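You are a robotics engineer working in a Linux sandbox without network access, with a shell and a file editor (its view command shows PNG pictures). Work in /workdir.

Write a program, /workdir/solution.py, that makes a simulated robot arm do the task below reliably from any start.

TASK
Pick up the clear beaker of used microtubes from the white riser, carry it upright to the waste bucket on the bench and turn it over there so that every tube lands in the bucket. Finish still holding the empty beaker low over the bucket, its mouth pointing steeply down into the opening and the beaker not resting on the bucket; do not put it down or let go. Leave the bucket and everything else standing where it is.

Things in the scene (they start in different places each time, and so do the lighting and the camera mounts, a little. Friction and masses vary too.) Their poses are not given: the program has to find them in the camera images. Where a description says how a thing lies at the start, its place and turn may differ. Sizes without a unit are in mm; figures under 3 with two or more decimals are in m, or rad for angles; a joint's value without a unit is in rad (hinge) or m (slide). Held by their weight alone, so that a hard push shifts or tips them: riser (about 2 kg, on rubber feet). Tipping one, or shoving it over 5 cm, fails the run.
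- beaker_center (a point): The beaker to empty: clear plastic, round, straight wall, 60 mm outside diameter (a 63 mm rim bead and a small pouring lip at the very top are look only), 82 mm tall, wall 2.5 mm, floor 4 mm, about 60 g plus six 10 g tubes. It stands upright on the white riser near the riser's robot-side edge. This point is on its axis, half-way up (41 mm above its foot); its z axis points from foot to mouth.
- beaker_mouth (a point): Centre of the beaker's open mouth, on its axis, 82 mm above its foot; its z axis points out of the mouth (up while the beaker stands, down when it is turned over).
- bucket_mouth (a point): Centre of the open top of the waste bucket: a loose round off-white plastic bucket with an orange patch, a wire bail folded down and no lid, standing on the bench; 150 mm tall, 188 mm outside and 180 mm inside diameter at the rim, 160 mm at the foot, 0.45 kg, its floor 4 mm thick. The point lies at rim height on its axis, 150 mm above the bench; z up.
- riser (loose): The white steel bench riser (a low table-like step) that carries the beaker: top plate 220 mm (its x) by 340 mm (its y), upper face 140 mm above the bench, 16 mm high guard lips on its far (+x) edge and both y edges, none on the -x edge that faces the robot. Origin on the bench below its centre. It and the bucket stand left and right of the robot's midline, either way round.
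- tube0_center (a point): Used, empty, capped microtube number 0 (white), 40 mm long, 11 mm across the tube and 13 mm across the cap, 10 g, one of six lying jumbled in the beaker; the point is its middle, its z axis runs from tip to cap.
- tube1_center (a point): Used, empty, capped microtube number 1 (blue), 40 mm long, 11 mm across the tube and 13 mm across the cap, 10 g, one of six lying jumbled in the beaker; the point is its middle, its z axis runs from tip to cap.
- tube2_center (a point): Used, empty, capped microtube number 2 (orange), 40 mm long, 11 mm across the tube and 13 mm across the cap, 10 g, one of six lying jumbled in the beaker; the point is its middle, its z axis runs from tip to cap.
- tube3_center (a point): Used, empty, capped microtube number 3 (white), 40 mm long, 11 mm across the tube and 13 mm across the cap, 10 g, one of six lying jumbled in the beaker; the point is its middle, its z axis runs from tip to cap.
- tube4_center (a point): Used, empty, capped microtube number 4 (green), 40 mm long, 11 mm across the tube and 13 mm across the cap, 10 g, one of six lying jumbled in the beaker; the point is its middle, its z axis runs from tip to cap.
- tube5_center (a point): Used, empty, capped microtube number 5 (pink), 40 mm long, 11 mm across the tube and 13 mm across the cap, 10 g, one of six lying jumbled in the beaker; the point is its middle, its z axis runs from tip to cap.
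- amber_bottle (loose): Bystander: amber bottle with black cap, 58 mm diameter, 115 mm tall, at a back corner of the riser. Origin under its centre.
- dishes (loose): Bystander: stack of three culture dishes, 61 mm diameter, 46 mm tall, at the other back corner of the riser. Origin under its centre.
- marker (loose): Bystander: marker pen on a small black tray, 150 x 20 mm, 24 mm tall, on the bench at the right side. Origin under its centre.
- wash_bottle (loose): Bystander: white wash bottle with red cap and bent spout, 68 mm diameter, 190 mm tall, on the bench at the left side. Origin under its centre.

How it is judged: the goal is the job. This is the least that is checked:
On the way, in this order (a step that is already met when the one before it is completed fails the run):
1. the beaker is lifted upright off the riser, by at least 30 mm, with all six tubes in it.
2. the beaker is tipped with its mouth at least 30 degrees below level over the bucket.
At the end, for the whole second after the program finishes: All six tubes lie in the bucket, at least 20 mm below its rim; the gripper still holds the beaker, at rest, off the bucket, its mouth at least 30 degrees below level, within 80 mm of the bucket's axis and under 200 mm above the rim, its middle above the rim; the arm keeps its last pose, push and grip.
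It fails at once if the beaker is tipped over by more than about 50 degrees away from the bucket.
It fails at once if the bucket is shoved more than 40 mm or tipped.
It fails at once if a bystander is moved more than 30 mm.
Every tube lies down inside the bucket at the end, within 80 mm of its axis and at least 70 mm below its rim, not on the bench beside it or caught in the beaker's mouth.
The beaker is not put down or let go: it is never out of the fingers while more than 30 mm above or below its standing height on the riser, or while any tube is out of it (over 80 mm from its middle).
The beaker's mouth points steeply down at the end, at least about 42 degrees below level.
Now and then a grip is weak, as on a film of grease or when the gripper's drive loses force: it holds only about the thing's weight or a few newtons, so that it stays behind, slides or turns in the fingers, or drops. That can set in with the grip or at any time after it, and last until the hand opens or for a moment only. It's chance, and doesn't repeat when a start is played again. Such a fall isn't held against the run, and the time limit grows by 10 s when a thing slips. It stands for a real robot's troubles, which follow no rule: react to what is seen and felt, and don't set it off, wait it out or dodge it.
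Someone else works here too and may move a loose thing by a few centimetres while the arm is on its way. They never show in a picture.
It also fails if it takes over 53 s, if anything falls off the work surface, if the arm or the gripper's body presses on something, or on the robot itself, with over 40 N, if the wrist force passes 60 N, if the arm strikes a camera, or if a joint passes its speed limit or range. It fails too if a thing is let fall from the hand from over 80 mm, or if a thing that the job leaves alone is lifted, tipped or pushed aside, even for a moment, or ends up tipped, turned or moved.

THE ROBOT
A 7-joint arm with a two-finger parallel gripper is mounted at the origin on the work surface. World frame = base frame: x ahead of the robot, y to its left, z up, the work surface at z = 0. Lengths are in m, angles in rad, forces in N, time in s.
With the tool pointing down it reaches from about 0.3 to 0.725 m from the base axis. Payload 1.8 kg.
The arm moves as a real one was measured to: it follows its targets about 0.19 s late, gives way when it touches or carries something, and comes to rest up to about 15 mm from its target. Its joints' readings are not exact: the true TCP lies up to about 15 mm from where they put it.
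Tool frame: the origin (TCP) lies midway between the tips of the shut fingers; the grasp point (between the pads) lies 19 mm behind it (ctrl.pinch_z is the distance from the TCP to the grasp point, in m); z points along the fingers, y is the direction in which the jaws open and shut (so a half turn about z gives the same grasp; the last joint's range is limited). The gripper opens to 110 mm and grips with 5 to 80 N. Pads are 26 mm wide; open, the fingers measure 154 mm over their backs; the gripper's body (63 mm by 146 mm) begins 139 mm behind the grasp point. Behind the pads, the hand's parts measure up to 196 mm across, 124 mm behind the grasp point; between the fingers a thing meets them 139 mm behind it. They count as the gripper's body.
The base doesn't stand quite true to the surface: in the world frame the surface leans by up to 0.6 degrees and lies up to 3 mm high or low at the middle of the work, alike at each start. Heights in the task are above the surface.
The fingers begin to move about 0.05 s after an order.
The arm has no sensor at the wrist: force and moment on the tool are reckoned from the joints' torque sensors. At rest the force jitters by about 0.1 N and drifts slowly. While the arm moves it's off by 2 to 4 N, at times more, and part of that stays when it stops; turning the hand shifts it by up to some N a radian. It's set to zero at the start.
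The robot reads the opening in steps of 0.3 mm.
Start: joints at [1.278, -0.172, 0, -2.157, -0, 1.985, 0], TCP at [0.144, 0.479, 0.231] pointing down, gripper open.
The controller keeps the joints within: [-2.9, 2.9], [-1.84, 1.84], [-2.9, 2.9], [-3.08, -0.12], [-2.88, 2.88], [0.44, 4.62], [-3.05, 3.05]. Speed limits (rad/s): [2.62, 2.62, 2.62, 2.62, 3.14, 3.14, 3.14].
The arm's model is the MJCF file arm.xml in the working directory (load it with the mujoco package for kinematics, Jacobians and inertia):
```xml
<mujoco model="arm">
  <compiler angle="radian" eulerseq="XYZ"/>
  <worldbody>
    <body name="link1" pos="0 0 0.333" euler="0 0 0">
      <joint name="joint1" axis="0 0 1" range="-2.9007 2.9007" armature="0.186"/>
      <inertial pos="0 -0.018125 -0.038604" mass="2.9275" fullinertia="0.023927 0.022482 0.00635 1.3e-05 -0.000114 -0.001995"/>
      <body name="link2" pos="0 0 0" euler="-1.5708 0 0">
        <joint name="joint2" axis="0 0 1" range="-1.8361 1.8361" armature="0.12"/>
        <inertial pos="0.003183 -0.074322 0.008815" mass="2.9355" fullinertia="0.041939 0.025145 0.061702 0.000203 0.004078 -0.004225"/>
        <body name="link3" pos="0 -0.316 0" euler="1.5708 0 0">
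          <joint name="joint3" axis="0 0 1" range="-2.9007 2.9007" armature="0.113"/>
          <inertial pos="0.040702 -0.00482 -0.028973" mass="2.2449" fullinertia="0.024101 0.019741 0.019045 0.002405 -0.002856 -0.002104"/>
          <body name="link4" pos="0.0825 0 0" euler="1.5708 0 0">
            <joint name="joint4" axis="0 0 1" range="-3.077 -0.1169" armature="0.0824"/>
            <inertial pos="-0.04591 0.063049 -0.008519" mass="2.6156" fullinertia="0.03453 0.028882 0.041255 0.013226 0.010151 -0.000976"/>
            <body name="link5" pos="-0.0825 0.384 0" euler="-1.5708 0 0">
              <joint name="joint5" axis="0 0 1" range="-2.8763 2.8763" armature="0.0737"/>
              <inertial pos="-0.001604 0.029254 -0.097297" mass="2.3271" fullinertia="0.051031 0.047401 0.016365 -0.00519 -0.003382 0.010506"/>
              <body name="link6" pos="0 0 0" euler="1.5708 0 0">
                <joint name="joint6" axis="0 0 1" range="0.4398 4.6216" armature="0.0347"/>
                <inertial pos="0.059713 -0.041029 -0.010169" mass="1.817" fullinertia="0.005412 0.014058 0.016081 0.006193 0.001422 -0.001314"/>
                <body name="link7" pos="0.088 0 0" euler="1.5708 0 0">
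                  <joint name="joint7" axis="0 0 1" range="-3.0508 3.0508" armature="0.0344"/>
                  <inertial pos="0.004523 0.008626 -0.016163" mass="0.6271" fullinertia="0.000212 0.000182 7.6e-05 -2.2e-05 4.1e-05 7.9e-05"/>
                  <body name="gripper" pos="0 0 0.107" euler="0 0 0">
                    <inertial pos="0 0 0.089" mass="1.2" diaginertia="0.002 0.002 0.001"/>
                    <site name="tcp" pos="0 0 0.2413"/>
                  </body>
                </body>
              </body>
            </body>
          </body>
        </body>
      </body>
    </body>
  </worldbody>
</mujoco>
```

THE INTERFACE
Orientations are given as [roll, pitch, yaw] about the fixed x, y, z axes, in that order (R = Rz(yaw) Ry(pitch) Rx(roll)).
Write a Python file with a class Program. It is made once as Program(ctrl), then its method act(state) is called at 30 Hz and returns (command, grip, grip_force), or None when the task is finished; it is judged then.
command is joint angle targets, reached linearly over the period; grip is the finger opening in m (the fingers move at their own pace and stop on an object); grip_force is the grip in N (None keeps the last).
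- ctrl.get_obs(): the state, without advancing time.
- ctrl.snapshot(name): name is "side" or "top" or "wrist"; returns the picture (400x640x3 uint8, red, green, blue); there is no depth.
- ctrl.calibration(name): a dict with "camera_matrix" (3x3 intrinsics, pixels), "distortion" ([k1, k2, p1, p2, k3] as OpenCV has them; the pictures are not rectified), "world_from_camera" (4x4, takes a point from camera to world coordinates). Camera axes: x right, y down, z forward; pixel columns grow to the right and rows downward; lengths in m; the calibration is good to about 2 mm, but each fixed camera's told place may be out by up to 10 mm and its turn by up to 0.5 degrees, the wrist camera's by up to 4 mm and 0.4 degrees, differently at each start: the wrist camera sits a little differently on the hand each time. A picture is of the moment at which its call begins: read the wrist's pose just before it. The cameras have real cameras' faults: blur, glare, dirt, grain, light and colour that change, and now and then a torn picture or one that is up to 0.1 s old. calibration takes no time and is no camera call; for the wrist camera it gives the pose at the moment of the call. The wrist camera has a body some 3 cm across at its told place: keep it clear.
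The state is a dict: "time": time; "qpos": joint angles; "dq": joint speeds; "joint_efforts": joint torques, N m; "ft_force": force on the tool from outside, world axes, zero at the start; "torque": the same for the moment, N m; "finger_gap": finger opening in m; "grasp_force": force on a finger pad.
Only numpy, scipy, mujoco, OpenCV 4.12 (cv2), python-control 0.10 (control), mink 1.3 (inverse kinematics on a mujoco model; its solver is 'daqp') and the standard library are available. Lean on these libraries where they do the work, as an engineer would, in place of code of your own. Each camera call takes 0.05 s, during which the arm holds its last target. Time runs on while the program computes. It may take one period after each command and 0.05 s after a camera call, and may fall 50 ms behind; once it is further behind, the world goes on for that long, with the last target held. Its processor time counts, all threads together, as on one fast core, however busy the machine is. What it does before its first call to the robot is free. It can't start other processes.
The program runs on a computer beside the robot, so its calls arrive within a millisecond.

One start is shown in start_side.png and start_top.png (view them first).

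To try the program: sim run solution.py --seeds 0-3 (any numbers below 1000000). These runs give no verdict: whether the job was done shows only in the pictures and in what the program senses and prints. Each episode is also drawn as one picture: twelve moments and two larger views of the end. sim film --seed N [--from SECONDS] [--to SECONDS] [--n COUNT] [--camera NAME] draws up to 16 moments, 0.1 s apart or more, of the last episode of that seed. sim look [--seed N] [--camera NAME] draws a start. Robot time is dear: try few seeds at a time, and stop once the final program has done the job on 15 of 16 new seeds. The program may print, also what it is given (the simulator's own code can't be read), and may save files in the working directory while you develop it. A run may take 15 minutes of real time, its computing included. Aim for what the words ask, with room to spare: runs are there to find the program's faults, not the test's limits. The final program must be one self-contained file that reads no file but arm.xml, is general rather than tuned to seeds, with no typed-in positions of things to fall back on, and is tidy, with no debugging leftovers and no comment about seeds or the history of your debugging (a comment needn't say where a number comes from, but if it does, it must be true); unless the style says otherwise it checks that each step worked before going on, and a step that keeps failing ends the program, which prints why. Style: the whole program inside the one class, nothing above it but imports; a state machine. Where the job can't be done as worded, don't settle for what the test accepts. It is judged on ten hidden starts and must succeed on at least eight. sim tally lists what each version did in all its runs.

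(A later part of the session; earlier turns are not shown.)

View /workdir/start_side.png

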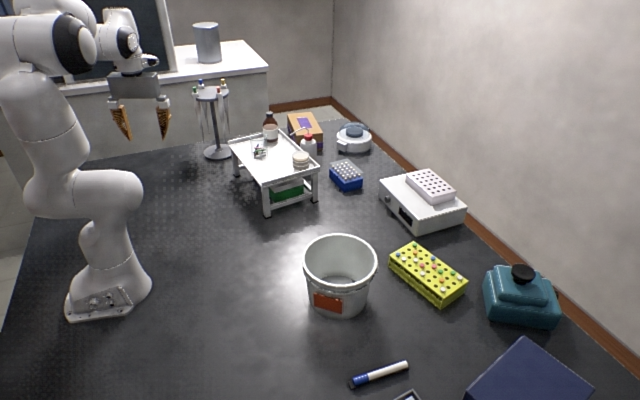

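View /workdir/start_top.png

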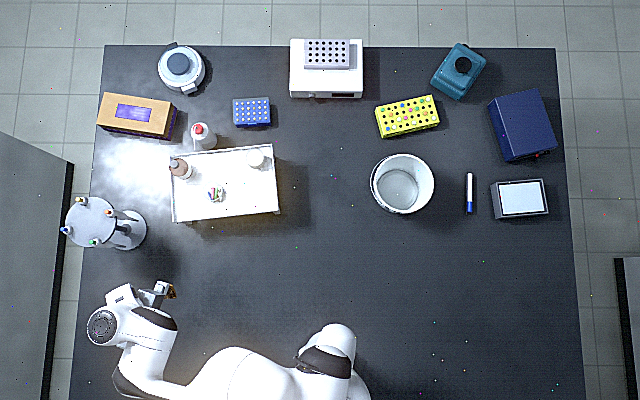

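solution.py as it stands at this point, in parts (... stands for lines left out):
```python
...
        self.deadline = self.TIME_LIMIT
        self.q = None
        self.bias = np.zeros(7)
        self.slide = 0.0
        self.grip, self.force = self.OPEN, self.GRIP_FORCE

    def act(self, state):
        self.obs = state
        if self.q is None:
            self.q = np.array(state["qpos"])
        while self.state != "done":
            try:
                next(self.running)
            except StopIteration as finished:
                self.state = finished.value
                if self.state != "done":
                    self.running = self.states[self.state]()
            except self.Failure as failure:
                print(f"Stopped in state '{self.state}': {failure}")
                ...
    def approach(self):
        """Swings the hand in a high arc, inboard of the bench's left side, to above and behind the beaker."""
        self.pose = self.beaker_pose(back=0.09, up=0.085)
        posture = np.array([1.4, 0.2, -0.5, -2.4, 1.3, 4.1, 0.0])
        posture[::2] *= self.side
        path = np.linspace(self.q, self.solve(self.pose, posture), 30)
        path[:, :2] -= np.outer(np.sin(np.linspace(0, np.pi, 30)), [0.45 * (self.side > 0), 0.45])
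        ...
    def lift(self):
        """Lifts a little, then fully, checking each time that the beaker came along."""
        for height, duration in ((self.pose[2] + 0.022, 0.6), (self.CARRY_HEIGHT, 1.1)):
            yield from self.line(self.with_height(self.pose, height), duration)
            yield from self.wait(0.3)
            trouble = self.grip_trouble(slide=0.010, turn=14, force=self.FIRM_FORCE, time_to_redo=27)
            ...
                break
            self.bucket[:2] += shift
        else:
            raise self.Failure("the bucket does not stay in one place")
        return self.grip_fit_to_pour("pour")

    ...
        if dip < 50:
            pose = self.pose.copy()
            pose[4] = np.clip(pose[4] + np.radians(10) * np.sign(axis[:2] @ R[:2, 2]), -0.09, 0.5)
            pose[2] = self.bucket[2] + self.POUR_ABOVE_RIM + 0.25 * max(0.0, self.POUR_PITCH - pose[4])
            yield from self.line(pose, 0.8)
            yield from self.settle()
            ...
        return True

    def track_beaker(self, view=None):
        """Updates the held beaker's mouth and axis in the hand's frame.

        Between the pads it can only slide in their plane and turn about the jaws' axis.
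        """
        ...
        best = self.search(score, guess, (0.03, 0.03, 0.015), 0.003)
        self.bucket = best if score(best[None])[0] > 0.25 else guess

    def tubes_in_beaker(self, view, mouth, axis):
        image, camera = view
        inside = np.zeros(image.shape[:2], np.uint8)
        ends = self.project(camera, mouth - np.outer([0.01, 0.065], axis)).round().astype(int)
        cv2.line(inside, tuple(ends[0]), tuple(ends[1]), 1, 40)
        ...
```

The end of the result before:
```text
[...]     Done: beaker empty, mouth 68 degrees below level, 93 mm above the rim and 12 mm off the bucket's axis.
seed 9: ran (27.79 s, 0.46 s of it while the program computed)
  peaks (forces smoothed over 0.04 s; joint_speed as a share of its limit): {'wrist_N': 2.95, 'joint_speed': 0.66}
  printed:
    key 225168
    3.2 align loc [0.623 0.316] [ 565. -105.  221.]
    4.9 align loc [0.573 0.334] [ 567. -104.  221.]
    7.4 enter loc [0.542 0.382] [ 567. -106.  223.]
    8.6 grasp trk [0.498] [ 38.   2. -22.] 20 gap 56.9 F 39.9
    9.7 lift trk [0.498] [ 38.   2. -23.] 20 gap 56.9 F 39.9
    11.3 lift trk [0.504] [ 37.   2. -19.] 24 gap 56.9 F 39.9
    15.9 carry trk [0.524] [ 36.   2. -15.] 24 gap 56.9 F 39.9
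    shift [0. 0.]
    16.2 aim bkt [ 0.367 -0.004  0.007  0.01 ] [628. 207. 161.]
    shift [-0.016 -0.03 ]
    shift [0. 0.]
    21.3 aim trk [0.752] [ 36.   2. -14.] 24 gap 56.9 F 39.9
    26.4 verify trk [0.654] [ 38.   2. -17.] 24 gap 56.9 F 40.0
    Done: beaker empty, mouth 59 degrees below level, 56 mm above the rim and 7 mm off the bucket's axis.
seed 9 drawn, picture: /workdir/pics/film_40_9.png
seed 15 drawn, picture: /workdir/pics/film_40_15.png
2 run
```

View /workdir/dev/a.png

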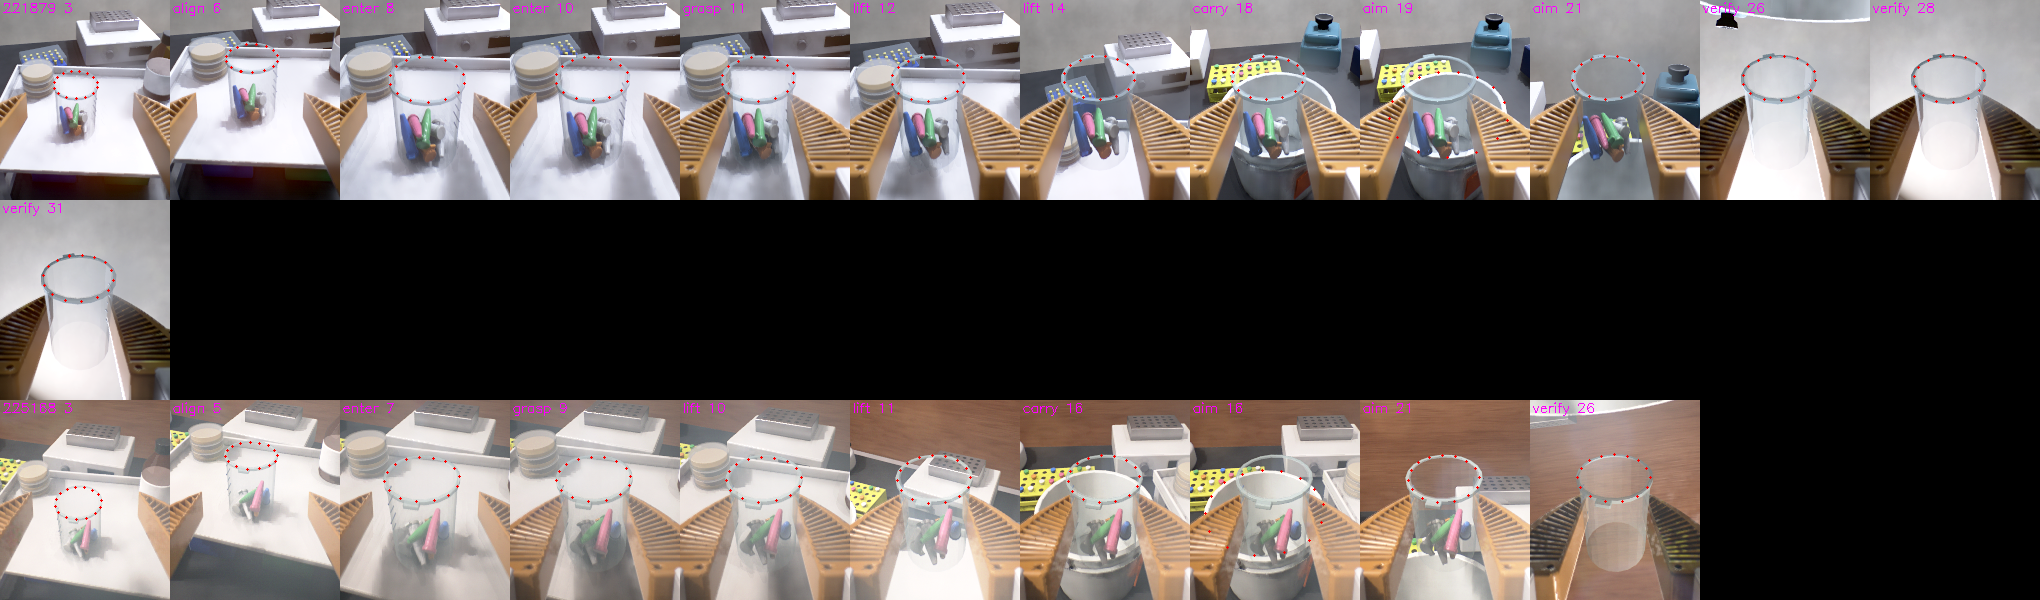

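```bash
cd /workdir; python - <<'E'
s=open('solution.py').read()
def rep(a,b):
    global s
    assert s.count(a)==1,a
    s=s.replace(a,b)
rep("0.25 * max(0.0, self.POUR_PITCH","0.15 * max(0.0, self.POUR_PITCH")
rep('''        self.slide = 0.0
        self.grip, self.force = self.OPEN, self.GRIP_FORCE
''','''        self.grip, self.force = self.OPEN, self.GRIP_FORCE

        self.obs = None                # the latest state
        self.pose = None               # the hand pose last ordered
        self.side = None               # +1 if the riser is left of the bucket, else -1
        self.turn = None               # sense of the pouring roll
        self.mouth = None              # centre of the standing beaker's mouth
        self.bucket = None             # centre of the bucket's rim
        self.bucket_from_above = None  # its x and y as the overhead camera has them
        self.held = None               # the beaker's (mouth, axis) in the hand's frame
        self.seat = None               # the same, just after gripping
        self.slide = 0.0               # how far it has slid since
''')
rep('''        posture = np.array([1.4, 0.2, -0.5, -2.4, 1.3, 4.1, 0.0])
''','''        posture = np.array([1.4, 0.2, -0.5, -2.4, 1.3, 4.1, 0.0])  # picks the solution with the wrist outboard
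''')
rep('''            yield from self.line(self.with_height(self.pose, height), duration)''','''            yield from self.line(self.with_height(self.pose, height), duration)''')
rep('''        """Updates the held beaker's mouth and axis in the hand's frame.
''','''        """Updates the held beaker's mouth and axis in the hand's frame; False if its rim is not seen.
''')
rep('''    def tubes_in_beaker(self, view, mouth, axis):
''','''    def tubes_in_beaker(self, view, mouth, axis):
        """Looks for green or pink inside the held beaker; blue is too like its own tint."""
''')
rep('''            raise self.Failure("the bucket does not stay in one place")''','''            raise self.Failure("the bucket does not stay in one place")''')
open('solution.py','w').write(s)
E
cat solution.py; awk 'length>120' solution.py
```

```bash
cd /workdir; sim run solution.py --seeds 1000-1007
cat > dev/ends.py <<'E'
import sys,glob,cv2,numpy as np,os
ims=[]
for s in sys.argv[1:]:
    im=cv2.imread(max(glob.glob(f'pics/film_*_{s}.png'),key=os.path.getmtime))
    top=cv2.resize(im[755:1005,660:1160],None,fx=1.5,fy=1.5,interpolation=cv2.INTER_CUBIC)
    w=im[675:1050,150:450];o=np.hstack([w,top]);cv2.putText(o,s,(5,20),0,.7,(0,255,255),2);ims.append(o)
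cv2.imwrite('dev/a.png',np.vstack([np.hstack(ims[i:i+2]) for i in range(0,len(ims),2)]))
E
python dev/ends.py $(seq 1000 1007)
```

View /workdir/dev/a.png

```text
import cv2
import mink
import mujoco
import numpy as np
from scipy.interpolate import make_interp_spline
from scipy.spatial.transform import Rotation


class Program:
    """Empties a beaker of microtubes into the waste bucket.

    The beaker is taken from the side with the hand almost level, and turned
    over by rolling the hand. The overhead camera finds things roughly; the
    wrist camera then fits their rims, and watches the beaker in the fingers.

    Every state is a generator that yields once per control period and returns
    the name of the next state:

        survey > approach > align > enter > grasp > lift > carry > aim > pour > verify
        after a slip: set_down > release > align

    A hand pose is [x, y, z, yaw, pitch, roll, elbow]: the grasp point, the
    fingers' heading, their dip below level, the turn about them, and joint 3.
    """

    class Failure(Exception):
        """The job cannot go on; the message says why."""

    DT = 1 / 30
    TIME_LIMIT = 53.0
    SLIP_ALLOWANCE = 10.0
    UP = np.array([0.0, 0.0, 1.0])

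    RISER_TOP = 0.140
    RISER_HALF = (0.110, 0.170)
    BUCKET_RIM = 0.150
    BUCKET_RADIUS = 0.094
    BEAKER_HEIGHT = 0.082
    BEAD_RADIUS = 0.0305

    GRASP_PITCH = np.radians(20)
    GRASP_BELOW_MOUTH = 0.041
    GRASP_DEPTH = 0.005
    CARRY_HEIGHT = 0.315
    POUR_PITCH = np.radians(7)
    POUR_ABOVE_RIM = 0.085
    OPEN = 0.110
    GRIP_FORCE = 40.0
    FULL_FORCE = 80.0
    FIRM_FORCE = 8.0

    JOINT_SPEED = 1.8
    # Each joint stops short of its target by its friction band, and sags by its droop.
    FRICTION_BAND = np.array([0.009, 0.013, 0.008, 0.012, 0.021, 0.016, 0.025])
    DROOP = np.array([0.0, -0.009, 0.0, 0.008, 0.0, 0.012, 0.0])

    CELL = 0.004
    DIRECTIONS = 8
    BETWEEN_FINGERS = np.s_[170:350, 270:390]

    def __init__(self, ctrl):
        self.ctrl = ctrl
        self.pinch = ctrl.pinch_z
        self.model = mujoco.MjModel.from_xml_path("arm.xml")
        self.config = mink.Configuration(self.model)
        self.limits = [mink.ConfigurationLimit(self.model, min_distance_from_limits=0.06)]
        self.tool_task = mink.FrameTask("tcp", "site", position_cost=1.0, orientation_cost=0.3)
        self.elbow_task = mink.PostureTask(self.model, cost=[0, 0, 0.02, 0, 0, 0, 0])
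        self.states = {
            "survey": self.survey, "approach": self.approach, "align": self.align,
            "enter": self.enter, "grasp": self.grasp, "lift": self.lift,
            "carry": self.carry, "aim": self.aim, "pour": self.pour, "verify": self.verify,
            "set_down": self.set_down, "release": self.release,
        }
        self.state = "survey"
        self.running = self.survey()
        self.setbacks = {}
        self.deadline = self.TIME_LIMIT
        self.q = None
        self.bias = np.zeros(7)
        self.grip, self.force = self.OPEN, self.GRIP_FORCE

        self.obs = None                # the latest state
        self.pose = None               # the hand pose last ordered
        self.side = None               # +1 if the riser is left of the bucket, else -1
        self.turn = None               # sense of the pouring roll
        self.mouth = None              # centre of the standing beaker's mouth
        self.bucket = None             # centre of the bucket's rim
        self.bucket_from_above = None  # its x and y as the overhead camera has them
        self.held = None               # the beaker's (mouth, axis) in the hand's frame
        self.seat = None               # the same, just after gripping
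        self.slide = 0.0               # how far it has slid since

    def act(self, state):
        self.obs = state
        if self.q is None:
            self.q = np.array(state["qpos"])
        while self.state != "done":
            try:
                next(self.running)
            except StopIteration as finished:
                self.state = finished.value
                if self.state != "done":
                    self.running = self.states[self.state]()
            except self.Failure as failure:
                print(f"Stopped in state '{self.state}': {failure}")
                self.state = "done"
            else:
                return self.command()
        return None

    def command(self):
        """The order for this period; a closed grip that is felt to fade is given full force."""
        if self.grip == 0.0 and self.obs["grasp_force"] < self.FIRM_FORCE:
            self.force = self.FULL_FORCE
        low, high = self.model.jnt_range.T
        return np.clip(self.q + self.DROOP + self.bias, low + 0.03, high - 0.03), self.grip, self.force

    def time_left(self):
        return self.deadline - self.obs["time"]

    def retry(self, next_state, reason, limit=3):
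        """Counts a setback against the present state and gives up after too many."""
        self.setbacks[self.state] = self.setbacks.get(self.state, 0) + 1
        if self.setbacks[self.state] > limit:
            raise self.Failure(f"{reason}, {limit + 1} times over")
        if self.time_left() < 4.0:
            raise self.Failure(f"{reason}, and the time is up")
        print(f"{self.obs['time']:.1f} s, {self.state}: {reason}; going to {next_state}")
        return next_state

    # ------------------------------------------------------------------ states

    def survey(self):
        """Finds riser, beaker and bucket from above."""
        yield
        plan = self.plan_view()
        riser_score, riser, riser_yaw = self.find_riser(plan)
        along, across = self.riser_axes(plan, riser, riser_yaw)
        beside = (np.abs(along) > self.RISER_HALF[0] + 0.06) | (np.abs(across) > self.RISER_HALF[1] + 0.06)
        bucket_score, self.bucket_from_above = self.find_bucket(plan, beside)
        if min(riser_score, bucket_score) < 0.35:
            yield from self.wait(0.5)
            return self.retry("survey", "the riser or the bucket is not seen from above")
        self.side = np.sign(riser[1] - self.bucket_from_above[1])
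        self.mouth = np.append(self.find_tubes(plan, along, across), self.RISER_TOP + self.BEAKER_HEIGHT)
        return "approach"

    def approach(self):
        """Swings the hand in a high arc, inboard of the bench's left side, to above and behind the beaker."""
        self.pose = self.beaker_pose(back=0.09, up=0.085)
        posture = np.array([1.4, 0.2, -0.5, -2.4, 1.3, 4.1, 0.0])  # picks the solution with the wrist outboard
        posture[::2] *= self.side
        path = np.linspace(self.q, self.solve(self.pose, posture), 30)
        path[:, :2] -= np.outer(np.sin(np.linspace(0, np.pi, 30)), [0.45 * (self.side > 0), 0.45])
        yield from self.follow(path, 2.5)
        yield from self.wait(0.4)
        return "align"

    def align(self):
        """Finds the beaker with the wrist camera and comes down in front of it."""
        if not self.locate_beaker(spread=0.075):
            yield from self.line(self.beaker_pose(back=0.07, up=0.11), 0.8)
            yield from self.wait(0.5)
            return self.retry("align", "no upright beaker with tubes is seen on the riser")
        yield from self.line(self.beaker_pose(back=0.075, up=0.02), 1.0)
        yield from self.settle()
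        if not self.locate_beaker(spread=0.05):
            yield from self.line(self.beaker_pose(back=0.09, up=0.085), 0.8)
            yield from self.wait(0.4)
            return self.retry("align", "the beaker is not seen from close by")
        if self.offset_from(self.beaker_pose(back=0.075, up=0.02)) > 0.012:
            yield from self.line(self.beaker_pose(back=0.075, up=0.02), 0.7)
        return "enter"

    def enter(self):
        """Slides the open fingers round the beaker and checks that it stands between the pads."""
        yield from self.line(self.beaker_pose(), 1.2)
        for tolerance in (0.007, 0.009, 0.014):
            yield from self.settle()
            if not self.locate_beaker(spread=0.035):
                break
            if self.offset_from(self.beaker_pose()) < tolerance:
                return "grasp"
            yield from self.line(self.beaker_pose(), 0.5)
        return self.retry("release", "the beaker is not between the pads")

    def grasp(self):
        """Closes gently, then notes where the beaker sits in the hand."""
        self.force = self.GRIP_FORCE
        for self.grip in np.linspace(self.OPEN, 0.05, 24):
            yield
        self.grip = 0.0
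        yield from self.wait(0.25)
        if not self.beaker_between_fingers():
            return self.retry("release", "the fingers did not close on the beaker")
        point, R = self.hand()
        self.held = (R.T @ (self.mouth - point) * [1, 0, 1], R.T @ self.UP)
        self.track_beaker()
        self.seat = self.held
        if self.obs["grasp_force"] < self.FIRM_FORCE and self.time_left() > 26:
            return self.retry("release", f"the grip is only {self.obs['grasp_force']:.0f} N")
        return "lift"

    def lift(self):
        """Lifts a little, then fully, checking each time that the beaker came along."""
        for height, duration in ((self.pose[2] + 0.022, 0.6), (self.CARRY_HEIGHT, 1.1)):
            yield from self.line(self.with_height(self.pose, height), duration)
            yield from self.wait(0.3)
            trouble = self.grip_trouble(slide=0.010, turn=14, force=self.FIRM_FORCE, time_to_redo=27)
            if trouble:
                return self.retry("set_down", trouble)
        return "carry"

    def carry(self):
        """Takes the upright beaker across and down to a place in front of the bucket."""
        above = self.stance(np.append(self.bucket_from_above, self.CARRY_HEIGHT), -self.side, back=0.12)
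        yield from self.cross(above)
        yield from self.line(self.with_height(above, 0.255), 0.7)
        yield from self.wait(0.4)
        return self.grip_fit_to_pour("aim")

    def aim(self):
        """Finds the bucket's rim and brings the beaker over it."""
        self.bucket_shift()
        self.locate_bucket()
        for _ in range(3):
            self.turn = -np.sign(self.solve(self.bucket_pose(), self.q)[6]) or 1.0
            yield from self.line(self.bucket_pose(upstream=0.02 * self.turn), 1.3)
            yield from self.settle()
            shift = self.bucket_shift()
            if np.linalg.norm(shift) < 0.012:
                break
            self.bucket[:2] += shift
        else:
            raise self.Failure("the bucket does not stay in one place")
        return self.grip_fit_to_pour("pour")

    def pour(self):
        """Rolls the beaker over as far as the last joint allows, up to half a turn."""
        roll = self.turn * min(np.pi, 2.9 - self.turn * self.q[6])
        start, end = self.pose, self.bucket_pose(roll=roll)
        tipped = self.bucket_pose(roll=0.65 * roll, upstream=0.02 * self.turn)
        yield from self.curve([start, tipped, end], [0, 0.65, 1], 4.2)
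        yield from self.settle()
        return "verify"

    def verify(self):
        """Checks that the beaker is held, empty and mouth down over the bucket."""
        if not self.beaker_between_fingers():
            raise self.Failure("the beaker fell out of the fingers while pouring")
        view = self.picture("wrist")
        if not self.track_beaker(view):
            yield from self.wait(0.2)
            return self.retry("verify", "the beaker's rim is not seen in the hand")
        point, R = self.hand()
        mouth, axis = point + R @ self.held[0], R @ self.held[1]
        dip = np.degrees(np.arcsin(-axis[2]))
        if dip < 50:
            pose = self.pose.copy()
            pose[4] = np.clip(pose[4] + np.radians(10) * np.sign(axis[:2] @ R[:2, 2]), -0.09, 0.5)
            pose[2] = self.bucket[2] + self.POUR_ABOVE_RIM + 0.15 * max(0.0, self.POUR_PITCH - pose[4])
            yield from self.line(pose, 0.8)
            yield from self.settle()
            return self.retry("verify", f"the mouth points only {dip:.0f} degrees down")
        if self.tubes_in_beaker(view, mouth, axis):
            yield from self.shake()
            return self.retry("verify", "tubes are still seen in the beaker")
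        print(f"Done: beaker empty, mouth {dip:.0f} degrees below level, "
              f"{1000 * (mouth[2] - self.bucket[2]):.0f} mm above the rim and "
              f"{1000 * np.linalg.norm((mouth - self.bucket)[:2]):.0f} mm off the bucket's axis.")
        return "done"

    def set_down(self):
        """Stands a badly held beaker back on its place on the riser."""
        above = self.with_height(self.beaker_pose(), self.CARRY_HEIGHT + self.slide)
        if np.linalg.norm((above - self.pose)[:2]) > 0.05:
            if not self.beaker_between_fingers():
                raise self.Failure("the beaker fell out of the fingers on the way to the bucket")
            yield from self.line(self.with_height(self.pose, above[2]), 0.9)
            yield from self.cross(above)
            yield from self.wait(0.3)
            self.track_beaker()
        if self.beaker_between_fingers():
            mouth, axis = self.held
            pose = self.beaker_pose()
            pose[4] = np.clip(np.arctan2(-axis[2], axis[0]), np.radians(10), np.radians(40))
            foot = self.rotation(pose) @ (mouth - self.BEAKER_HEIGHT * axis)
            pose[:3] = self.mouth - self.BEAKER_HEIGHT * self.UP - foot
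            yield from self.line(pose, 0.5 + 8 * self.offset_from(pose))
            yield from self.settle()
        return "release"

    def release(self):
        """Opens the hand and draws it back for a new look."""
        for self.grip in np.linspace(self.obs["finger_gap"], self.OPEN, 12):
            yield
        yield from self.wait(0.15)
        look = self.beaker_pose(back=0.09, up=0.085)
        yield from self.line(self.with_height(look, max(self.pose[2], look[2] - 0.03)), 0.9)
        yield from self.wait(0.35)
        return "align"

    # -------------------------------------------------------------- grip checks

    def beaker_between_fingers(self):
        return 0.045 < self.obs["finger_gap"] < 0.070

    def grip_trouble(self, slide, turn, force, time_to_redo):
        """Says why the beaker must be gripped anew, or returns None.

        A hold outside the given bounds is put up with if there is no time to redo it.
        """
        if not self.beaker_between_fingers():
            self.deadline = self.TIME_LIMIT + self.SLIP_ALLOWANCE
            return "the beaker is no longer between the fingers"
        self.track_beaker()
        (mouth, axis), (seat_mouth, seat_axis) = self.held, self.seat
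        moved = mouth - seat_mouth - self.GRASP_BELOW_MOUTH * (axis - seat_axis)
        self.slide = np.linalg.norm(moved * [1, 1, 0.5])  # depth in the picture is the least certain
        turned = np.degrees(np.arccos(min(1.0, axis @ seat_axis)))
        trouble = None
        if self.slide > slide or turned > turn:
            self.deadline = self.TIME_LIMIT + self.SLIP_ALLOWANCE
            trouble = f"the beaker slid {1000 * self.slide:.0f} mm and turned {turned:.0f} degrees in the fingers"
< truncated lines 326-397 >
...----------------------------------------- motion

    def follow(self, path, duration):
        """Runs smoothly along a joint path, leading each joint by its friction band."""
        spline = make_interp_spline(np.linspace(0, 1, len(path)), path)
        steepest = np.abs(np.diff(path, axis=0)).max() * (len(path) - 1)
        ticks = int(np.ceil(max(duration, np.pi / 2 * steepest / self.JOINT_SPEED) / self.DT))
        for q in spline(0.5 - 0.5 * np.cos(np.pi * np.arange(1, ticks + 1) / ticks)):
            band = np.maximum(self.FRICTION_BAND, np.abs(self.bias) - np.abs(q - self.q))
            self.bias = np.clip(self.bias + 1.5 * (q - self.q), -band, band)
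            self.q = q
            yield

    def curve(self, poses, fractions, duration, samples=30):
        spline = make_interp_spline(fractions, poses, k=len(poses) - 1)
        path = [self.q]
        for pose in spline(np.linspace(0, 1, samples + 1)[1:]):
            path.append(self.solve(pose, path[-1]))
        self.pose = poses[-1]
        yield from self.follow(np.array(path), duration)

    def line(self, pose, duration):
        yield from self.curve([self.pose, pose], [0, 1], duration, samples=10)

    def cross(self, pose):
        """Crosses the midline, far enough out for the hand to swing past the base."""
        middle = (self.pose + pose) / 2
        middle[:2] *= max(1.0, 0.62 / np.hypot(*middle[:2]))
        yield from self.curve([self.pose, middle, pose], [0, 0.5, 1], 3.2)

    def shake(self):
        centre = self.pose
        for _ in range(3):
            yield from self.line(self.with_height(centre, centre[2] + 0.025), 0.2)
            yield from self.line(centre, 0.2)
        yield from self.settle()

    def wait(self, seconds):
        for _ in range(round(seconds / self.DT)):
            yield

    def settle(self):
        """Lets the arm catch up, then trims the targets until it rests where it should."""
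        yield from self.wait(0.35)
        for _ in range(20):
            if np.linalg.norm(self.hand(self.q)[0] - self.hand()[0]) < 0.003:
                break
            self.bias = np.clip(self.bias + 0.11 * (self.q - self.obs["qpos"]), -0.06, 0.06)
            yield
        yield from self.wait(0.15)

    # ------------------------------------------------------------------ cameras

    def picture(self, name):
        """The median of three frames, which drops a torn one, and the camera's calibration."""
        a, b = self.ctrl.snapshot(name), self.ctrl.snapshot(name)
        camera = self.ctrl.calibration(name)
        self.obs = self.ctrl.get_obs()
        c = self.ctrl.snapshot(name)
        return np.clip(c, np.minimum(a, b), np.maximum(a, b)).astype(np.float32), camera

    @staticmethod
    def project(camera, points):
        """Pixels of world points (the top and wrist cameras have no distortion)."""
        T, K = camera["world_from_camera"], camera["camera_matrix"]
        scaled = (points - T[:3, 3]).astype(np.float32) @ (T[:3, :3] @ K.T).astype(np.float32)
        return scaled[..., :2] / np.maximum(scaled[..., 2:], 1e-3)

    @staticmethod
    def blur(image, sigma):
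        return cv2.GaussianBlur(image, (0, 0), sigma)

    # ---------------------------------------------------------- overhead vision

    def plan_view(self):
        """The work area seen from above, as a metric map at the height of the bucket's rim."""
        image, camera = self.picture("top")
        x, y = np.meshgrid(np.arange(0.14, 1.02, self.CELL), np.arange(-0.7, 0.7, self.CELL), indexing="ij")
        pixels = self.project(camera, np.dstack([x, y, np.full_like(x, self.BUCKET_RIM)]))
        colour = cv2.remap(image, pixels, None, cv2.INTER_LINEAR, borderMode=cv2.BORDER_REPLICATE)
        grey = self.blur(colour.min(axis=2), 1.2)
        slope = np.array(np.gradient(grey))
        slope /= np.hypot(*slope) + 0.06 * (270 - cv2.blur(grey, (15, 15)))
        return {"x": x, "y": y, "colour": colour, "slope": slope,
                "in_reach": (x > 0.35) & (x < 0.8) & (np.abs(y) < 0.46)}

    def match_outline(self, plan, outline, allowed):
        """Score and place of the best match of an outline, given as (outward angle, points) pieces.

        The thing is expected to be brighter than the bench, but glare may reverse an edge.
        """
        slope_x, slope_y = plan["slope"]
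        total, count = np.zeros_like(slope_x), 0
        for angle, points in outline:
            c, s = np.float32(np.cos(angle)), np.float32(np.sin(angle))
            inward = -(c * slope_x + s * slope_y)
            edge = np.maximum(inward, -0.7 * inward) - 0.5 * np.abs(c * slope_y - s * slope_x)
            for offset in np.round(np.array(points) / self.CELL).astype(int):
                total += np.roll(edge, -offset, axis=(0, 1))
                count += 1
        best = np.argmax(np.where(allowed & plan["in_reach"], total, -np.inf))
        return total.flat[best] / count, np.array([plan["x"].flat[best], plan["y"].flat[best]])

    def find_riser(self, plan):
        fits = []
        for yaw in np.radians(np.arange(-33, 34, 3)):
            outline = []
            for k in range(4):
                angle, out, half = yaw + k * np.pi / 2, self.RISER_HALF[k % 2], self.RISER_HALF[1 - k % 2]
                c, s = np.cos(angle), np.sin(angle)
                outline.append((angle, [(out * c - t * s, out * s + t * c) for t in np.linspace(-0.9, 0.9, 14) * half]))
            fits.append((*self.match_outline(plan, outline, True), yaw))
        return max(fits, key=lambda fit: fit[0])

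    def find_bucket(self, plan, allowed):
        angles = np.linspace(0, 2 * np.pi, 48, endpoint=False)
        outline = [(a, [self.BUCKET_RADIUS * np.array([np.cos(a), np.sin(a)])]) for a in angles]
        return self.match_outline(plan, outline, allowed)

    @staticmethod
    def riser_axes(plan, centre, yaw):
        dx, dy = plan["x"] - centre[0], plan["y"] - centre[1]
        return dx * np.cos(yaw) + dy * np.sin(yaw), dy * np.cos(yaw) - dx * np.sin(yaw)

    def find_tubes(self, plan, along, across):
        """The patch on the near half of the riser that differs most from its white."""
        near = (along > 0.015 - self.RISER_HALF[0]) & (along < 0.015) & (np.abs(across) < self.RISER_HALF[1] - 0.035)
        colour = self.blur(plan["colour"], 0.8)
        stain = np.linalg.norm(colour - np.median(colour[near], axis=0), axis=2) * near
        best = np.argmax(self.blur(np.maximum(stain - 2 * np.median(stain[near]), 0), 3.5))
        return np.array([plan["x"].flat[best], plan["y"].flat[best]])

    def bucket_shift(self):
        """Looks for the bucket from above again; returns how far it has moved."""
        plan = self.plan_view()
        before = self.bucket_from_above
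        distance = np.hypot(plan["x"] - before[0], plan["y"] - before[1])
        score, now = self.find_bucket(plan, distance < 0.08)
        if score > max(0.35, self.find_bucket(plan, distance < 0.006)[0] + 0.1):
            self.bucket_from_above = now
        return self.bucket_from_above - before

    # ------------------------------------------------------------- wrist vision

    def flanks(self, channel, distance):
        """For each direction, the picture shifted by a distance both ways along it."""
        size = channel.shape[::-1]
        for angle in np.arange(self.DIRECTIONS) * np.pi / self.DIRECTIONS:
            step = distance * np.array([np.cos(angle), np.sin(angle)])
            yield [cv2.warpAffine(channel, np.column_stack([np.eye(2), sign * step]), size,
                                  borderMode=cv2.BORDER_REPLICATE) for sign in (1, -1)]

    def bead_evidence(self, image):
        """Per direction, 0 to 1: a thin line that is bluer, darker or brighter than both its sides."""
        log = np.log(image + 20)
        teal = self.blur(log @ np.float32([-1, 0.5, 0.5]), 0.9)
        grey = self.blur(log[..., 0], 0.8)
        maps = []
        for teal_sides, grey_sides in zip(self.flanks(teal, 3.0), self.flanks(grey, 3.0)):
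            tint = np.maximum(teal - np.maximum(*teal_sides), 0)
            line = np.maximum(np.maximum(np.minimum(*grey_sides) - grey, grey - np.maximum(*grey_sides)), 0)
            maps.append(0.6 * tint / (tint + 0.008) + 0.4 * line / (line + 0.03))
        return np.array(maps)

    def edge_evidence(self, image):
        """Per direction, 0 to 1: a step in brightness."""
        grey = self.blur(np.log(image.mean(axis=2) + 20), 0.8)
        steps = np.array([np.abs(a - b) for a, b in self.flanks(grey, 1.0)])
        aligned = np.maximum(steps - np.roll(steps, self.DIRECTIONS // 2, axis=0), 0)
        return aligned / (aligned + 0.15)

    def tube_colours(self, image):
        """Masks of the green, blue and pink that only the tubes show near the beaker."""
        smooth = self.blur(image, 1.0)
        window = smooth[self.BETWEEN_FINGERS].reshape(-1, 3)
        brightness = window.min(axis=1)
        white = np.median(window[brightness >= np.percentile(brightness, 60)], axis=0)
        r, g, b = cv2.split(np.log((smooth + 20) / (white + 20)))
        tints = (g - np.maximum(r, b), np.minimum(b - r - 0.04, b - g), np.minimum(b - g + 0.03, r - g - 0.06))
        return [np.clip((tint - 0.02) / 0.05, 0, 1) for tint in tints]

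    def ring_scores(self, evidence, camera, centres, axis, radius):
        """Mean evidence along the picture of a circle, for each candidate centre."""
        angles = np.linspace(0, 2 * np.pi, 40, endpoint=False)
        first = np.cross(axis, camera["world_from_camera"][:3, 2])
        first /= np.linalg.norm(first)
        ring = radius * (np.outer(np.cos(angles), first) + np.outer(np.sin(angles), np.cross(axis, first)))
        outline = self.project(camera, centres.mean(axis=0) + ring)
        tangent = np.roll(outline, -1, axis=0) - np.roll(outline, 1, axis=0)
        layer = np.round(np.arctan2(-tangent[:, 0], tangent[:, 1]) / np.pi * self.DIRECTIONS) % self.DIRECTIONS
        height, width = evidence.shape[1:]
        pixels = self.project(camera, centres[:, None] + ring)
        rows = np.clip(pixels[..., 1], 0, height - 1) + (layer * height).astype(np.float32)
        return cv2.remap(evidence.reshape(-1, width), pixels[..., 0], rows, cv2.INTER_LINEAR).mean(axis=1)

    @staticmethod
    def lattice(spreads, step):
        counts = [round(spread / step) for spread in spreads]
        return step * np.stack(np.meshgrid(*[np.arange(-n, n + 1) for n in counts]), axis=-1).reshape(-1, 3)

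    def search(self, score, guess, spreads, step):
        """The best point near a guess: a coarse lattice, then fine ones round its best points."""
        points = guess + self.lattice(spreads, step)
        scores = np.concatenate([score(part) for part in np.array_split(points, 1 + len(points) // 8000)])
        seeds = points[np.argsort(scores)[-12:]]
        points = (seeds[:, None] + self.lattice([step] * 3, step / 3)).reshape(-1, 3)
        return points[np.argmax(score(points))]

    def locate_beaker(self, spread):
        """Updates the standing beaker's place: a rim bead with coloured tubes below it."""
        image, camera = self.picture("wrist")
        evidence = self.bead_evidence(image)
        brightness = self.blur(image.min(axis=2), 1.0)
        white = (brightness > 0.6 * np.percentile(brightness[self.BETWEEN_FINGERS], 80)).astype(np.float32)
        on_riser = np.clip((cv2.blur(white, (71, 71)) - 0.3) / 0.25, 0, 1)
        masks = [cv2.morphologyEx(mask, cv2.MORPH_TOPHAT, np.ones((13, 13))) for mask in self.tube_colours(image)]
        colours = on_riser * sum(np.sqrt(self.blur(mask, 10)) for mask in masks) / 3

        def rim(centres):
            return self.ring_scores(evidence, camera, centres, self.UP, self.BEAD_RADIUS)

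        def tubes(centres):
            pixels = self.project(camera, centres - 0.058 * self.UP)
            return cv2.remap(colours, pixels[:, None], None, cv2.INTER_LINEAR)[:, 0]

        def score(centres):
            colour = tubes(centres)
            bead = rim(centres) ** 2 * np.minimum(1, colour / 0.15)
            return 2.5 * bead + 1.2 * colour - (centres - self.mouth) ** 2 @ [10, 10, 400]

        best = self.search(score, self.mouth, (spread, spread, 0.015), 0.003)
        if tubes(best[None])[0] < 0.08 or score(best[None])[0] < 0.2:
            return False
        self.mouth = best
        return True

    def track_beaker(self, view=None):
        """Updates the held beaker's mouth and axis in the hand's frame; False if its rim is not seen.

        Between the pads it can only slide in their plane and turn about the jaws' axis.
        """
        image, camera = view or self.picture("wrist")
        evidence = self.bead_evidence(image)
        point, R = self.hand()
        mouth, axis = self.held
        middle = mouth - self.GRASP_BELOW_MOUTH * axis
        fits = []
        for spreads, step, turns in (((0.005, 0.004, 0.007), 0.001, np.arange(-4, 5, 4)),
                                     ((0.045, 0.0, 0.027), 0.0015, np.arange(-48, 49, 6))):
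            slides = self.lattice(spreads, step)
            for turn in turns:
                turned = Rotation.from_euler("y", turn, degrees=True).apply(axis)
                mouths = middle + self.GRASP_BELOW_MOUTH * turned + slides
                scores = self.ring_scores(evidence, camera, point + mouths @ R.T, R @ turned, self.BEAD_RADIUS)
                scores = scores - 2.0 * np.linalg.norm(slides, axis=1) - 0.002 * abs(turn)
                fits.append((scores.max(), mouths[np.argmax(scores)], turned))
        score, mouth, axis = max(fits, key=lambda fit: fit[0])
        if score > 0.2:
            self.held = (mouth, axis)
        return score > 0.2

    def locate_bucket(self):
        """Refines the overhead fix by fitting the rim in the wrist picture, if it shows clearly."""
        image, camera = self.picture("wrist")
        evidence = self.edge_evidence(image)
        guess = np.append(self.bucket_from_above, self.mouth[2] - self.RISER_TOP - self.BEAKER_HEIGHT + self.BUCKET_RIM)

        def score(centres):
            rim = self.ring_scores(evidence, camera, centres, self.UP, self.BUCKET_RADIUS)
            return rim - ((centres - guess) ** 2) @ [60, 60, 200]

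        best = self.search(score, guess, (0.03, 0.03, 0.015), 0.003)
        self.bucket = best if score(best[None])[0] > 0.25 else guess

    def tubes_in_beaker(self, view, mouth, axis):
        """Looks for green or pink inside the held beaker; blue is too like its own tint."""
        image, camera = view
        inside = np.zeros(image.shape[:2], np.uint8)
        ends = self.project(camera, mouth - np.outer([0.01, 0.065], axis)).round().astype(int)
        cv2.line(inside, tuple(ends[0]), tuple(ends[1]), 1, 40)
        green, _, pink = self.tube_colours(image)
        return max(green[inside > 0].sum(), pink[inside > 0].sum()) > 60
```

```text
seed 1000: ran (25.6 s, 0.58 s of it while the program computed)
  peaks (forces smoothed over 0.04 s; joint_speed as a share of its limit): {'wrist_N': 2.97, 'joint_speed': 0.69}
  printed:
    Done: beaker empty, mouth 58 degrees below level, 54 mm above the rim and 8 mm off the bucket's axis.
seed 1001: ran (27.26 s, 0.49 s of it while the program computed)
  peaks (forces smoothed over 0.04 s; joint_speed as a share of its limit): {'wrist_N': 3.45, 'joint_speed': 0.57}
  printed:
    Done: beaker empty, mouth 62 degrees below level, 53 mm above the rim and 0 mm off the bucket's axis.
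seed 1002: ran (25.86 s, 0.57 s of it while the program computed)
  peaks (forces smoothed over 0.04 s; joint_speed as a share of its limit): {'wrist_N': 2.79, 'joint_speed': 0.65}
  printed:
    Done: beaker empty, mouth 63 degrees below level, 58 mm above the rim and 11 mm off the bucket's axis.
seed 1003: ran (25.77 s, 0.55 s of it while the program computed)
  peaks (forces smoothed over 0.04 s; joint_speed as a share of its limit): {'wrist_N': 3.85, 'joint_speed': 0.54}
  printed:
    Done: beaker empty, mouth 63 degrees below level, 55 mm above the rim and 4 mm off the bucket's axis.
seed 1004: ran (27.16 s, 0.51 s of it while the program computed)
  peaks (forces smoothed over 0.04 s; joint_speed as a share of its limit): {'wrist_N': 3.86, 'joint_speed': 0.57}
  printed:
    Done: beaker empty, mouth 58 degrees below level, 60 mm above the rim and 13 mm off the bucket's axis.
seed 1005: ran (26.77 s, 0.48 s of it while the program computed)
  peaks (forces smoothed over 0.04 s; joint_speed as a share of its limit): {'wrist_N': 3.56, 'joint_speed': 0.62}
  printed:
    Done: beaker empty, mouth 61 degrees below level, 53 mm above the rim and 12 mm off the bucket's axis.
seed 1006: ran (27.02 s, 0.49 s of it while the program computed)
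  peaks (forces smoothed over 0.04 s; joint_speed as a share of its limit): {'wrist_N': 2.87, 'joint_speed': 0.69}
  printed:
    Done: beaker empty, mouth 58 degrees below level, 56 mm above the rim and 8 mm off the bucket's axis.
seed 1007: ran (27.62 s, 0.56 s of it while the program computed)
  peaks (forces smoothed over 0.04 s; joint_speed as a share of its limit): {'wrist_N': 3.02, 'joint_speed': 0.67}
  printed:
    Done: beaker empty, mouth 62 degrees below level, 55 mm above the rim and 5 mm off the bucket's axis.
seed 1000 drawn, picture: /workdir/pics/film_48_1000.png
seed 1001 drawn, picture: /workdir/pics/film_48_1001.png
seed 1002 drawn, picture: /workdir/pics/film_48_1002.png
seed 1003 drawn, picture: /workdir/pics/film_48_1003.png
seed 1004 drawn, picture: /workdir/pics/film_48_1004.png
seed 1005 drawn, picture: /workdir/pics/film_48_1005.png
seed 1006 drawn, picture: /workdir/pics/film_48_1006.png
seed 1007 drawn, picture: /workdir/pics/film_48_1007.png
8 run
```

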